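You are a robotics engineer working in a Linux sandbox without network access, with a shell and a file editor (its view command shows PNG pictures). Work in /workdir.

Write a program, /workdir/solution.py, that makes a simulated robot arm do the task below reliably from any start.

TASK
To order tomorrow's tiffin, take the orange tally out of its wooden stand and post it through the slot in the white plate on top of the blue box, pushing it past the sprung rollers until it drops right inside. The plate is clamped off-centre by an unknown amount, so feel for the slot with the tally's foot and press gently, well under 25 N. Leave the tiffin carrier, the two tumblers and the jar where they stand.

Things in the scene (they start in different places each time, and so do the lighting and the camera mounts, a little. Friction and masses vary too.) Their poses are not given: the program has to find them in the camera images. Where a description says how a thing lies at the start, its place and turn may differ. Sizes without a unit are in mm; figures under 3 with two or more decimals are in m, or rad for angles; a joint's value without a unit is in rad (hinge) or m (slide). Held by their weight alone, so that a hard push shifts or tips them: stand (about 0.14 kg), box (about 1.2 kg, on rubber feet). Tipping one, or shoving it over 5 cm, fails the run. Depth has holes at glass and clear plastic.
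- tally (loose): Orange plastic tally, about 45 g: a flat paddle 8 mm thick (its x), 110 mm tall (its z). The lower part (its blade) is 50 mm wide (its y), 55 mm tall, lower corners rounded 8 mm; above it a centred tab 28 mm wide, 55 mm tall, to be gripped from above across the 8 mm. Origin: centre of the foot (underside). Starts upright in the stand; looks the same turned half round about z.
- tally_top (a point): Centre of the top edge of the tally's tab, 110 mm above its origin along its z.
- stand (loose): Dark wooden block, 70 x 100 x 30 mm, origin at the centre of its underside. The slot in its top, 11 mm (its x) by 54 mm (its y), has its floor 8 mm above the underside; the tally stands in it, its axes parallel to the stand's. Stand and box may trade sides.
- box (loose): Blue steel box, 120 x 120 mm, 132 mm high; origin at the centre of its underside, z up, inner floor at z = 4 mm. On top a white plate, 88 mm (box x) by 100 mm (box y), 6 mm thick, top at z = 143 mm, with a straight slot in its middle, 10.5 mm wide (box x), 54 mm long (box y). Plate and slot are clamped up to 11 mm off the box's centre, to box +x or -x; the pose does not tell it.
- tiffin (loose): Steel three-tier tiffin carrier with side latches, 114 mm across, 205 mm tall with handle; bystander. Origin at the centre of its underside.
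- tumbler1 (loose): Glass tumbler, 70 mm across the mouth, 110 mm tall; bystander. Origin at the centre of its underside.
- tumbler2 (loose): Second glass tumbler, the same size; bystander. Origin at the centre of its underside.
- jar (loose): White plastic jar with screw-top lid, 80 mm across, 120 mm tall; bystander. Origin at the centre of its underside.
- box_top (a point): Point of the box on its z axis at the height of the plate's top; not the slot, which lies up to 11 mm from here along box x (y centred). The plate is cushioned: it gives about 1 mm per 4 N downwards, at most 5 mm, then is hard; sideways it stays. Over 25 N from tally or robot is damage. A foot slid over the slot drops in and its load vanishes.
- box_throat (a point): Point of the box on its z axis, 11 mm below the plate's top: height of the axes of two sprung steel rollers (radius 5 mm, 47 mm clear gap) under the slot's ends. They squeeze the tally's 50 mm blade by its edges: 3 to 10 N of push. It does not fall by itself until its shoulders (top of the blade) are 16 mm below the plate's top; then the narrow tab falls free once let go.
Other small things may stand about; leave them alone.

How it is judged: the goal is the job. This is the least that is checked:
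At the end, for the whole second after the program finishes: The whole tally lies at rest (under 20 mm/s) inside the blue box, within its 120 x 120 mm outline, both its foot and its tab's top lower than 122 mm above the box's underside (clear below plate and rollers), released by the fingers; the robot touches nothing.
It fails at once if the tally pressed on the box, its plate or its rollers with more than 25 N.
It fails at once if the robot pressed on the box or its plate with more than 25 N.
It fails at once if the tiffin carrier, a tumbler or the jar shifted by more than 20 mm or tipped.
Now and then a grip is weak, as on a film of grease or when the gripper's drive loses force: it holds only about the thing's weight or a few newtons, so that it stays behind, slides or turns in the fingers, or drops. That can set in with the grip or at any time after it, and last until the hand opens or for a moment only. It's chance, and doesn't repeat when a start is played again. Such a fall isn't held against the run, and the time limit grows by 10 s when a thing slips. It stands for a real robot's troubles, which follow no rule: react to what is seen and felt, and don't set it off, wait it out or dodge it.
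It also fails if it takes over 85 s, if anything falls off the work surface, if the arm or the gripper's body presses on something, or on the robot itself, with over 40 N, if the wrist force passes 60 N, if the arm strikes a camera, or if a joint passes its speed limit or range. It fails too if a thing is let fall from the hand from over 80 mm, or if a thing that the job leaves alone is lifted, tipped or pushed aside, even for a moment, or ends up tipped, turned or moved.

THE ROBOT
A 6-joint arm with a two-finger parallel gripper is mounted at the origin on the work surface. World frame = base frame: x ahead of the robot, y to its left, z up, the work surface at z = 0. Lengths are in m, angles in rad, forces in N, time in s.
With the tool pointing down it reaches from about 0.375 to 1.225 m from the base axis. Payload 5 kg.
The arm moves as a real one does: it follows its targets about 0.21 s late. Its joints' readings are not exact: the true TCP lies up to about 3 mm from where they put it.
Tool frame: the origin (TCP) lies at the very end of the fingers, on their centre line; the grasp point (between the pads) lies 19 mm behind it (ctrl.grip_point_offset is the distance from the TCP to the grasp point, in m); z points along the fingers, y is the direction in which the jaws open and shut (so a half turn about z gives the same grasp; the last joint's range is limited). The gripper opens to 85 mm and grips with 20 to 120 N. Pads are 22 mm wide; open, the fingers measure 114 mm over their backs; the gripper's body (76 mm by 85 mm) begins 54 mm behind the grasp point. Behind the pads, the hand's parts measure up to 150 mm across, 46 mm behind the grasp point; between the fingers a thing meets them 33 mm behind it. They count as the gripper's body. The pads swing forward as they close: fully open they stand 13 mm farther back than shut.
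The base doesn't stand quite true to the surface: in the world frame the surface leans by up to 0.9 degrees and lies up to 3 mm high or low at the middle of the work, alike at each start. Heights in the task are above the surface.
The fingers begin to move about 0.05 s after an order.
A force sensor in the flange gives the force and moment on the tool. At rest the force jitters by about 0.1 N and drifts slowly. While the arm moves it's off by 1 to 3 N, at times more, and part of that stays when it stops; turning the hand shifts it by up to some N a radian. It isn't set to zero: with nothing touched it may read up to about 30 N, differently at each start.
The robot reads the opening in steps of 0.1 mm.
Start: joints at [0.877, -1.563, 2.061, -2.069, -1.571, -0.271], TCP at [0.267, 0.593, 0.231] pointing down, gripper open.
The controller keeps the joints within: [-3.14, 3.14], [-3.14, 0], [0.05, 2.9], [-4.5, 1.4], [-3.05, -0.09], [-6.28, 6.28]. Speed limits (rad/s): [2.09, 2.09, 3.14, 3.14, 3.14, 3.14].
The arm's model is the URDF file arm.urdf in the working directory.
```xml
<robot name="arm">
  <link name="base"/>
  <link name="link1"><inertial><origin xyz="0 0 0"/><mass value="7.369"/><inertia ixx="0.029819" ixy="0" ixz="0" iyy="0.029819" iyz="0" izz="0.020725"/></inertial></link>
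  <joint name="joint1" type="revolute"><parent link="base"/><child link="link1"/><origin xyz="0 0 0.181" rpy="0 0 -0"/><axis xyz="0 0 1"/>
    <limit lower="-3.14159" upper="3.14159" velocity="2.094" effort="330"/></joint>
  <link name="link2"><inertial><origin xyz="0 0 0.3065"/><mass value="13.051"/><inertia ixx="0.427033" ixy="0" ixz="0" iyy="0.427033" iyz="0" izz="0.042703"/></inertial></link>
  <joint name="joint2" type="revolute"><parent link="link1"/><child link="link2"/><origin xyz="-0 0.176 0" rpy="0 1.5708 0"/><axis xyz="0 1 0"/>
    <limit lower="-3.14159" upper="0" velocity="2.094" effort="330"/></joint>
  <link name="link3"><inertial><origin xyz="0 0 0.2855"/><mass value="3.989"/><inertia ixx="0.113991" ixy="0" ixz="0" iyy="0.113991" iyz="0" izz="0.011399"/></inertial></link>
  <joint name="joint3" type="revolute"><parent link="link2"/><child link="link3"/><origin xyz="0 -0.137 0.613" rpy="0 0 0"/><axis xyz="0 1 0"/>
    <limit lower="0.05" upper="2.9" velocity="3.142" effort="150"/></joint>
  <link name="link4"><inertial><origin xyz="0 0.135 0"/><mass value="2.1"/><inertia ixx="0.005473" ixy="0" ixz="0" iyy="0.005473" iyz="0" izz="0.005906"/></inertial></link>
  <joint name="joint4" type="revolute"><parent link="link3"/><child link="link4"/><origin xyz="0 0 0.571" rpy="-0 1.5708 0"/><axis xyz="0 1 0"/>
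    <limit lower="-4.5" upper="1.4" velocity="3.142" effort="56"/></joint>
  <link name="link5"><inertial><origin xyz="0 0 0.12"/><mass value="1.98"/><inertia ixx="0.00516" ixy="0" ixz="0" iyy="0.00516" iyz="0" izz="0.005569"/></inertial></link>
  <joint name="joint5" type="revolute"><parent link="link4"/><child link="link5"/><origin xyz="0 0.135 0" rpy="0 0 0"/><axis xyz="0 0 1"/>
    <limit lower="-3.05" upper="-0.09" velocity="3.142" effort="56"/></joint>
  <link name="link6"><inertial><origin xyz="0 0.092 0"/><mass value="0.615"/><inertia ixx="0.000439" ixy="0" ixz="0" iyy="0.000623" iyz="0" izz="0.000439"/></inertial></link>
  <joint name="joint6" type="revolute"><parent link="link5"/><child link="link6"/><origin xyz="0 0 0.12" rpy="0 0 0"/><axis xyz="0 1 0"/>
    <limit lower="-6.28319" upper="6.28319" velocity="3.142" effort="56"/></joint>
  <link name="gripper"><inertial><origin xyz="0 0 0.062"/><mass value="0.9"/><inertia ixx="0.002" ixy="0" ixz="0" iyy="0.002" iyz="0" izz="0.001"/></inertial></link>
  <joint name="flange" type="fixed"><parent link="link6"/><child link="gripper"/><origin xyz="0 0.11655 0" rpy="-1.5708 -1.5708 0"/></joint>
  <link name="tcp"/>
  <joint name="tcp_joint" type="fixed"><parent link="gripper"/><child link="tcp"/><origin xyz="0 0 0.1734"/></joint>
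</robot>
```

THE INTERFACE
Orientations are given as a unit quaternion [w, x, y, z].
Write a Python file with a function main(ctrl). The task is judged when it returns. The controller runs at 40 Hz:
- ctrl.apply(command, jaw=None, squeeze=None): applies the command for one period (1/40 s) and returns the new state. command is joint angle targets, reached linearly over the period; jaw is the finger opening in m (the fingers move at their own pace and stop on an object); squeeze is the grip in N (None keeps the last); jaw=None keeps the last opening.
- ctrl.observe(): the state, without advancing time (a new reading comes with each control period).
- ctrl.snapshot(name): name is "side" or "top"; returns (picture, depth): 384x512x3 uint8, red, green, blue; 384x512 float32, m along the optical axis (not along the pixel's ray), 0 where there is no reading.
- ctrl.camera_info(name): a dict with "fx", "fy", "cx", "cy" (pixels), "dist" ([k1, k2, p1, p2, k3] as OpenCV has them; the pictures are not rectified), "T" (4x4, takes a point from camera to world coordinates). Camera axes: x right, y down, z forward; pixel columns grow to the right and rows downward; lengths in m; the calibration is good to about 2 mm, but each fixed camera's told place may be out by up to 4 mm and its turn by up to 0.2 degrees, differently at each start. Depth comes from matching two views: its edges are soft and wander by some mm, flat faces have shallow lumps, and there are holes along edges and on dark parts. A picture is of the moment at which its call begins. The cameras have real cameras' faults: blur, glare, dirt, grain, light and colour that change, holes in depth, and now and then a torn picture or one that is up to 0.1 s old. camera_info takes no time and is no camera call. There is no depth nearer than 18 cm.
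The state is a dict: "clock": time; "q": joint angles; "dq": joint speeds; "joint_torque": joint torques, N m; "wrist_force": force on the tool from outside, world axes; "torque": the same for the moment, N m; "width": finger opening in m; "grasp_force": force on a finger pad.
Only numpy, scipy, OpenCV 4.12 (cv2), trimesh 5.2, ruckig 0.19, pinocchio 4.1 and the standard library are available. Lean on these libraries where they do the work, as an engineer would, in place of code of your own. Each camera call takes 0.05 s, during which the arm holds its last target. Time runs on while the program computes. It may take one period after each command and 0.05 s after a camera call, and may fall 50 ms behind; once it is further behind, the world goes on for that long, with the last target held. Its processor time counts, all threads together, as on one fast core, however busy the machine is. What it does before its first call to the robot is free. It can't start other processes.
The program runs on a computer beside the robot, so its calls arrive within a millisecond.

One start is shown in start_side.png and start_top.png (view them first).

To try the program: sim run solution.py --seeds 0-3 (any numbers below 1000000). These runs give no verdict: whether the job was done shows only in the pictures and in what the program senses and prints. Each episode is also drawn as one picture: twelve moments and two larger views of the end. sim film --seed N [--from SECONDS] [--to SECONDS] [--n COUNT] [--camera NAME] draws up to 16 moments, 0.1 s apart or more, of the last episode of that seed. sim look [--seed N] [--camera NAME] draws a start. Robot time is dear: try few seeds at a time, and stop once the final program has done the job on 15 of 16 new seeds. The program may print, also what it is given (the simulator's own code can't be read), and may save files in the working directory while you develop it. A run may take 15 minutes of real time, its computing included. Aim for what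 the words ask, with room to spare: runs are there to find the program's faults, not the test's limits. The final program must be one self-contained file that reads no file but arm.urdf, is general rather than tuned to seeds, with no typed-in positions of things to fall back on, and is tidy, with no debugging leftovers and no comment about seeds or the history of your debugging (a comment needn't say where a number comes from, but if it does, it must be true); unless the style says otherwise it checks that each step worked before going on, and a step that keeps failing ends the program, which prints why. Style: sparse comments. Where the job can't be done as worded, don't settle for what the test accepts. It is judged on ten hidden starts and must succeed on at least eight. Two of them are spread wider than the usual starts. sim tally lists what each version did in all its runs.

View /workdir/start_side.png

View /workdir/start_top.png

```bash
cd /workdir; ls -la; sim --help; nproc; python3 -V
```

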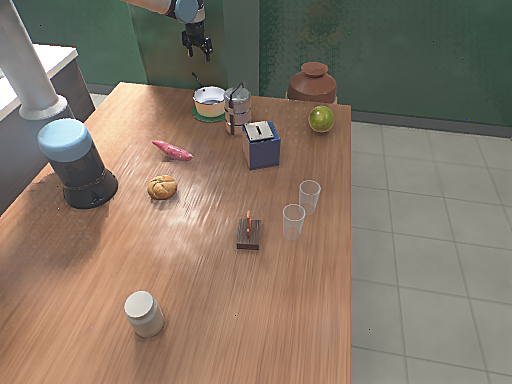

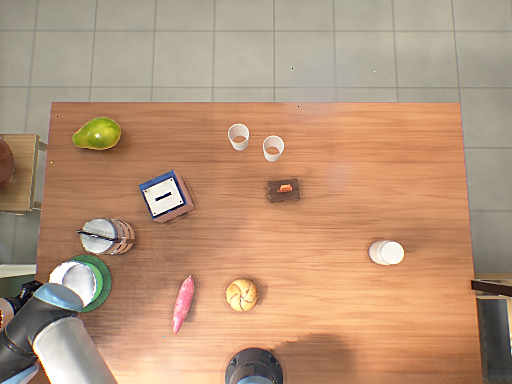

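```text
total 528
drwxr-xr-x  3 agent agent   4096 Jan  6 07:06 .
drwxr-xr-x 23 root  root    4096 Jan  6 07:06 ..
-rw-r--r--  1 agent agent   2861 Jan  1  1970 arm.urdf
drwxr-xr-x  2 agent agent   4096 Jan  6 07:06 pics
-rw-r--r--  1 agent agent 252150 Jan  1  1970 start_side.png
-rw-r--r--  1 agent agent 269936 Jan  1  1970 start_top.png
usage: sim [-h] {run,look,film,tally} ...

positional arguments:
  {run,look,film,tally}

options:
  -h, --help            show this help message and exit
4
Python 3.13.15
```

```bash
cd /workdir; sim run --help; sim look --help; sim film --help; sim tally; ls pics; python3 -c "import matplotlib; print(matplotlib.__version__)"; pip list 2>/dev/null
```

```text
usage: sim run [-h] [--seeds SEEDS] [--film] program

positional arguments:
  program

options:
  -h, --help     show this help message and exit
  --seeds SEEDS
  --film
usage: sim look [-h] [--seed SEED] [--camera CAMERA]

options:
  -h, --help       show this help message and exit
  --seed SEED
  --camera CAMERA
usage: sim film [-h] [--seed SEED] [--from START] [--to STOP] [--n N]
                [--camera CAMERA]

options:
  -h, --help       show this help message and exit
  --seed SEED
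  --from START
  --to STOP
  --n N
  --camera CAMERA
no runs yet
Traceback (most recent call last):
  File "<string>", line 1, in <module>
    import matplotlib; print(matplotlib.__version__)
    ^^^^^^^^^^^^^^^^^
ModuleNotFoundError: No module named 'matplotlib'
```

```bash
cd /workdir; mkdir -p data; cat > cap.py <<'E'
import numpy as np, pickle, time, os
def main(ctrl):
    d={'state':ctrl.observe(),'off':ctrl.grip_point_offset}
    for n in ('top','side'):
        d[n+'_info']=ctrl.camera_info(n)
        d[n]=[ctrl.snapshot(n) for _ in range(6)]
    k=len([f for f in os.listdir('data') if f.startswith('cap')])
    name='data/cap_%.4f.pkl'%abs(d['top_info']['T'][0][3])
    pickle.dump(d,open(name,'wb'))
    print(name,d['state'],d['off'],d['top_info'],d['side_info'], [a for a in dir(ctrl) if a[0]!='_'])
E
sim run cap.py --seeds 0-7; ls data pics
```

```text
seed 0: ran (1.9 s)
  peaks (forces smoothed over 0.04 s; joint_speed as a share of its limit): {'wrist_N': 0.03, 'joint_speed': 0.0}
  printed:
    data/cap_0.3881.pkl {'clock': 0.0, 'q': array([ 0.87699882, -1.56330041,  2.06120211, -2.06879974, -1.57079904,
           -0.27100306]), 'dq': array([ 6.83307583e-04, -3.29367428e-04, -1.41312613e-03, -3.58410900e-04,
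           -1.15168784e-03,  3.03757925e-05]), 'joint_torque': array([ 6.09821850e-01, -4.29450694e+01, -4.12110055e+01, -4.11716798e+00,
            2.16767430e-02,  7.05135391e-03]), 'wrist_force': array([ 2.66852341,  4.80122416, -8.02114738]), 'torque': array([ 0.11282728, -0.1516987 , -0.05248495]), 'grasp_force': 0.0, 'width': 0.08542799999999999} 0.0187 {'fx': 369.456, 'fy': 369.456, 'cx': 255.5, 'cy': 191.5, 'dist': array([-0.,  0.,  0.,  0.,  0.]), 'T': array([[-5.88984080e-03, -9.81985617e-01,  1.88863863e-01,
             3.88127604e-01],
           [-9.99982579e-01,  5.71022004e-03, -1.49517351e-03,
            -1.72875544e-03],
           [ 3.89784665e-04, -1.88869379e-01, -9.82002141e-01,
             1.28310646e+00],
           [ 0.00000000e+00,  0.00000000e+00,  0.00000000e+00,
             1.00000000e+00]])} {'fx': 343.16, 'fy': 343.16, 'cx': 256.588, 'cy': 191.2, 'dist': array([0., 0., 0., 0., 0.]), 'T': array([[ 0.97834527,  0.16118373, -0.12984733,  0.76384611],
           [ 0.20613924, -0.70231441,  0.68136707, -0.77533085],
           [ 0.01863163, -0.69337888, -0.72033227,  0.92727942],
           [ 0.        ,  0.        ,  0.        ,  1.        ]])} ['PlanningError', 'apply', 'camera_info', 'grip_point_offset', 'observe', 'snapshot']
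seed 1: ran (1.9 s)
  peaks (forces smoothed over 0.04 s; joint_speed as a share of its limit): {'wrist_N': 0.03, 'joint_speed': 0.0}
  printed:
    data/cap_0.3728.pkl {'clock': 0.0, 'q': array([ 0.87700025, -1.5632991 ,  2.06120011, -2.06880117, -1.57079863,
           -0.27099927]), 'dq': array([-0.00022983,  0.00031433, -0.00121837,  0.0001362 ,  0.00138929,
            0.00118255]), 'joint_torque': array([ 6.13655133e-01, -4.29682492e+01, -4.12022566e+01, -4.11454284e+00,
            4.12103027e-02,  1.64418502e-02]), 'wrist_force': array([ 0.62445259, -4.81077691, -2.07466489]), 'torque': array([-0.04346744,  0.02427351, -0.05740079]), 'grasp_force': 0.0, 'width': 0.08542799999999999} 0.0187 {'fx': 369.456, 'fy': 369.456, 'cx': 255.5, 'cy': 191.5, 'dist': array([-0.,  0.,  0.,  0.,  0.]), 'T': array([[-1.98688167e-02, -9.80295310e-01,  1.96535839e-01,
             3.72846188e-01],
           [-9.99790715e-01,  2.04392296e-02,  8.74255191e-04,
             8.06018740e-03],
           [-4.87406941e-03, -1.96477337e-01, -9.80496252e-01,
             1.30559911e+00],
           [ 0.00000000e+00,  0.00000000e+00,  0.00000000e+00,
             1.00000000e+00]])} {'fx': 343.16, 'fy': 343.16, 'cx': 256.588, 'cy': 191.2, 'dist': array([0., 0., 0., 0., 0.]), 'T': array([[ 0.98335895,  0.12660653, -0.13029185,  0.76320056],
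           [ 0.18149484, -0.7163992 ,  0.6736704 , -0.76081204],
           [-0.00804991, -0.68610712, -0.72745599,  0.94146959],
           [ 0.        ,  0.        ,  0.        ,  1.        ]])} ['PlanningError', 'apply', 'camera_info', 'grip_point_offset', 'observe', 'snapshot']
seed 2: ran (1.9 s)
  peaks (forces smoothed over 0.04 s; joint_speed as a share of its limit): {'wrist_N': 0.03, 'joint_speed': 0.0}
  printed:
    data/cap_0.3825.pkl {'clock': 0.0, 'q': array([ 0.87700218, -1.56329905,  2.06120103, -2.06879988, -1.57080019,
           -0.27099812]), 'dq': array([-0.0003945 , -0.00051011,  0.00074894,  0.00066759,  0.00074946,
           -0.00094058]), 'joint_torque': array([ 6.09885352e-01, -4.29838310e+01, -4.12116963e+01, -4.11752038e+00,
            2.32807103e-02, -1.27526055e-02]), 'wrist_force': array([-0.20244815, -1.64112019, -6.94570704]), 'torque': array([ 0.06611171,  0.09196555, -0.02259783]), 'grasp_force': 0.0, 'width': 0.08542799999999999} 0.0187 {'fx': 369.456, 'fy': 369.456, 'cx': 255.5, 'cy': 191.5, 'dist': array([-0.,  0.,  0.,  0.,  0.]), 'T': array([[ 0.01442297, -0.98136155,  0.19162852,  0.38248767],
           [-0.99955982, -0.01912003, -0.02268473,  0.02596797],
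           [ 0.02592587, -0.19121699, -0.98120534,  1.30880327],
           [ 0.        ,  0.        ,  0.        ,  1.        ]])} {'fx': 343.16, 'fy': 343.16, 'cx': 256.588, 'cy': 191.2, 'dist': array([0., 0., 0., 0., 0.]), 'T': array([[ 0.9800979 ,  0.16132997, -0.1156752 ,  0.75868488],
           [ 0.19739149, -0.73010353,  0.65420595, -0.75814002],
           [ 0.02108816, -0.66401918, -0.7474181 ,  0.96282741],
           [ 0.        ,  0.        ,  0.        ,  1.        ]])} ['PlanningError', 'apply', 'camera_info', 'grip_point_offset', 'observe', 'snapshot']
seed 3: ran (1.9 s)
  peaks (forces smoothed over 0.04 s; joint_speed as a share of its limit): {'wrist_N': 0.03, 'joint_speed': 0.0}
  printed:
    data/cap_0.3957.pkl {'clock': 0.0, 'q': array([ 0.87700079, -1.5632993 ,  2.0611996 , -2.06880004, -1.5707967 ,
           -0.27100003]), 'dq': array([-6.11961716e-04,  7.41321839e-04,  5.37407018e-05,  9.30443168e-04,
           -3.11512497e-04, -6.30482130e-04]), 'joint_torque': array([ 5.95090438e-01, -4.30100099e+01, -4.12156786e+01, -4.09768872e+00,
            3.16222147e-02, -2.55434705e-03]), 'wrist_force': array([2.33723476, 0.14966087, 0.52894501]), 'torque': array([-0.00034998, -0.03150538, -0.01052631]), 'grasp_force': 0.0, 'width': 0.08542799999999999} 0.0187 {'fx': 369.456, 'fy': 369.456, 'cx': 255.5, 'cy': 191.5, 'dist': array([-0.,  0.,  0.,  0.,  0.]), 'T': array([[ 0.02317375, -0.98622991,  0.16374839,  0.39573473],
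           [-0.99969774, -0.02151481,  0.01189746,  0.00904344],
           [-0.00821062, -0.1639746 , -0.98643039,  1.31026025],
           [ 0.        ,  0.        ,  0.        ,  1.        ]])} {'fx': 343.16, 'fy': 343.16, 'cx': 256.588, 'cy': 191.2, 'dist': array([0., 0., 0., 0., 0.]), 'T': array([[ 0.9788579 ,  0.16004949, -0.12736314,  0.74344102],
           [ 0.20381197, -0.71066207,  0.67336476, -0.7533933 ],
           [ 0.01725953, -0.68508655, -0.72825718,  0.92683435],
           [ 0.        ,  0.        ,  0.        ,  1.        ]])} ['PlanningError', 'apply', 'camera_info', 'grip_point_offset', 'observe', 'snapshot']
seed 4: ran (1.9 s)
  peaks (forces smoothed over 0.04 s; joint_speed as a share of its limit): {'wrist_N': 0.03, 'joint_speed': 0.0}
  printed:
    data/cap_0.3734.pkl {'clock': 0.0, 'q': array([ 0.87700059, -1.56329903,  2.06120062, -2.06879889, -1.57079833,
           -0.27100012]), 'dq': array([-0.00012133,  0.00039425, -0.00046636, -0.00039826, -0.00066012,
            0.00034448]), 'joint_torque': array([ 6.06802578e-01, -4.29975463e+01, -4.12157578e+01, -4.11051042e+00,
            7.47210340e-03, -9.69254516e-03]), 'wrist_force': array([-5.99723551, -0.64628971, -1.73090312]), 'torque': array([ 0.00073232,  0.184698  , -0.0596281 ]), 'grasp_force': 0.0, 'width': 0.08542799999999999} 0.0187 {'fx': 369.456, 'fy': 369.456, 'cx': 255.5, 'cy': 191.5, 'dist': array([-0.,  0.,  0.,  0.,  0.]), 'T': array([[ 0.01327203, -0.98012761,  0.19792355,  0.37344515],
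           [-0.99982012, -0.01032601,  0.01590935, -0.00475775],
           [-0.01354943, -0.19809909, -0.98008834,  1.30985271],
           [ 0.        ,  0.        ,  0.        ,  1.        ]])} {'fx': 343.16, 'fy': 343.16, 'cx': 256.588, 'cy': 191.2, 'dist': array([0., 0., 0., 0., 0.]), 'T': array([[ 0.96810461,  0.18951886, -0.16387818,  0.77876561],
           [ 0.250207  , -0.69727485,  0.67171738, -0.78728503],
           [ 0.01303498, -0.69129616, -0.72245395,  0.95609557],
           [ 0.        ,  0.        ,  0.        ,  1.        ]])} ['PlanningError', 'apply', 'camera_info', 'grip_point_offset', 'observe', 'snapshot']
seed 5: ran (1.9 s)
  peaks (forces smoothed over 0.04 s; joint_speed as a share of its limit): {'wrist_N': 0.03, 'joint_speed': 0.0}
  printed:
    data/cap_0.3819.pkl {'clock': 0.0, 'q': array([ 0.8770009 , -1.56330055,  2.06120025, -2.06880223, -1.57079806,
           -0.27100192]), 'dq': array([ 3.81804959e-04,  1.47515802e-03, -7.34535653e-04, -9.87410383e-04,
            3.56318331e-04,  9.61401787e-06]), 'joint_torque': array([ 6.08551071e-01, -4.30299442e+01, -4.12334631e+01, -4.10236302e+00,
            2.72773415e-03,  8.21027546e-03]), 'wrist_force': array([ 0.96236594, -5.59760286, -1.14379015]), 'torque': array([-0.34326997, -0.10794083,  0.23105145]), 'grasp_force': 0.0, 'width': 0.08542799999999999} 0.0187 {'fx': 369.456, 'fy': 369.456, 'cx': 255.5, 'cy': 191.5, 'dist': array([-0.,  0.,  0.,  0.,  0.]), 'T': array([[-0.01487077, -0.98271956,  0.1845024 ,  0.3818558 ],
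           [-0.99978809,  0.01198698, -0.0167357 ,  0.02056694],
           [ 0.01423487, -0.18471218, -0.98268956,  1.29706204],
           [ 0.        ,  0.        ,  0.        ,  1.        ]])} {'fx': 343.16, 'fy': 343.16, 'cx': 256.588, 'cy': 191.2, 'dist': array([0., 0., 0., 0., 0.]), 'T': array([[ 0.98439786,  0.12290747, -0.12591508,  0.74727917],
           [ 0.17585609, -0.71144417,  0.68038359, -0.76393237],
           [-0.00595733, -0.69191109, -0.72195814,  0.94562559],
           [ 0.        ,  0.        ,  0.        ,  1.        ]])} ['PlanningError', 'apply', 'camera_info', 'grip_point_offset', 'observe', 'snapshot']
seed 6: ran (1.9 s)
  peaks (forces smoothed over 0.04 s; joint_speed as a share of its limit): {'wrist_N': 0.03, 'joint_speed': 0.0}
  printed:
    data/cap_0.4099.pkl {'clock': 0.0, 'q': array([ 0.87699869, -1.56330079,  2.0612002 , -2.06880066, -1.57080067,
           -0.27099837]), 'dq': array([-6.90850710e-04,  1.22003256e-03,  6.51142585e-06, -5.02521118e-04,
           -4.73688934e-04,  4.42993166e-04]), 'joint_torque': array([ 6.01305854e-01, -4.29994120e+01, -4.12128658e+01, -4.09394501e+00,
            4.01980842e-02,  7.88498090e-03]), 'wrist_force': array([-2.37093267,  6.49322776,  0.69572347]), 'torque': array([0.1716671 , 0.05299994, 0.03648948]), 'grasp_force': 0.0, 'width': 0.08542799999999999} 0.0187 {'fx': 369.456, 'fy': 369.456, 'cx': 255.5, 'cy': 191.5, 'dist': array([-0.,  0.,  0.,  0.,  0.]), 'T': array([[ 1.18180003e-02, -9.84860538e-01,  1.72945239e-01,
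             4.09894485e-01],
           [-9.99929242e-01, -1.18749116e-02,  7.05611876e-04,
            -5.93153599e-03],
           [ 1.35878014e-03, -1.72941341e-01, -9.84931189e-01,
             1.29831601e+00],
           [ 0.00000000e+00,  0.00000000e+00,  0.00000000e+00,
             1.00000000e+00]])} {'fx': 343.16, 'fy': 343.16, 'cx': 256.588, 'cy': 191.2, 'dist': array([0., 0., 0., 0., 0.]), 'T': array([[ 0.96991655,  0.19506579, -0.14564072,  0.76468988],
           [ 0.241249  , -0.69016058,  0.68225896, -0.7766605 ],
           [ 0.0325699 , -0.69686994, -0.7164576 ,  0.93897408],
           [ 0.        ,  0.        ,  0.        ,  1.        ]])} ['PlanningError', 'apply', 'camera_info', 'grip_point_offset', 'observe', 'snapshot']
seed 7: ran (1.9 s)
  peaks (forces smoothed over 0.04 s; joint_speed as a share of its limit): {'wrist_N': 0.03, 'joint_speed': 0.0}
  printed:
    data/cap_0.3703.pkl {'clock': 0.0, 'q': array([ 0.87699922, -1.56329899,  2.06119989, -2.06880278, -1.57079832,
           -0.27100146]), 'dq': array([-5.03566593e-04,  1.31439401e-04, -2.09986665e-05,  3.10078330e-04,
            1.04427237e-03, -7.32909569e-04]), 'joint_torque': array([ 6.06343580e-01, -4.29794821e+01, -4.12271934e+01, -4.07708705e+00,
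            9.73602223e-03, -2.46023503e-02]), 'wrist_force': array([ 1.38515338, -4.54079311,  0.46383219]), 'torque': array([-0.09120051, -0.03232068, -0.00656958]), 'grasp_force': 0.0, 'width': 0.08542799999999999} 0.0187 {'fx': 369.456, 'fy': 369.456, 'cx': 255.5, 'cy': 191.5, 'dist': array([-0.,  0.,  0.,  0.,  0.]), 'T': array([[ 2.86564395e-02, -9.79575086e-01,  1.99026276e-01,
             3.70327517e-01],
           [-9.99519605e-01, -2.57291841e-02,  1.72791524e-02,
            -2.88936564e-04],
           [-1.18054435e-02, -1.99425824e-01, -9.79841810e-01,
             1.28905813e+00],
           [ 0.00000000e+00,  0.00000000e+00,  0.00000000e+00,
             1.00000000e+00]])} {'fx': 343.16, 'fy': 343.16, 'cx': 256.588, 'cy': 191.2, 'dist': array([0., 0., 0., 0., 0.]), 'T': array([[ 0.984175  ,  0.12206108, -0.1284549 ,  0.74568399],
           [ 0.17695894, -0.71475506,  0.67661713, -0.78072858],
           [-0.00922518, -0.6886409 , -0.72504386,  0.94628883],
           [ 0.        ,  0.        ,  0.        ,  1.        ]])} ['PlanningError', 'apply', 'camera_info', 'grip_point_offset', 'observe', 'snapshot']
8 run
data:
cap_0.3703.pkl
cap_0.3728.pkl
cap_0.3734.pkl
cap_0.3819.pkl
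cap_0.3825.pkl
cap_0.3881.pkl
cap_0.3957.pkl
cap_0.4099.pkl

pics:
```

```bash
cd /workdir; i=0; for f in 0.3881 0.3728 0.3825 0.3957 0.3734 0.3819 0.4099 0.3703; do mv data/cap_$f.pkl data/s$i.pkl; i=$((i+1)); done
cat > v.py <<'E'
import pickle,numpy as np,cv2
for n in('top','side'):
    ims=[pickle.load(open(f'data/s{i}.pkl','rb'))[n][0][0][...,::-1] for i in range(8)]
    cv2.imwrite(f'pics/all_{n}.png',np.vstack([np.hstack(ims[i:i+3]+[ims[0]*0]*(3-len(ims[i:i+3]))) for i in (0,3,6)]))
E
python3 v.py
```

View /workdir/pics/all_top.png

View /workdir/pics/all_side.png

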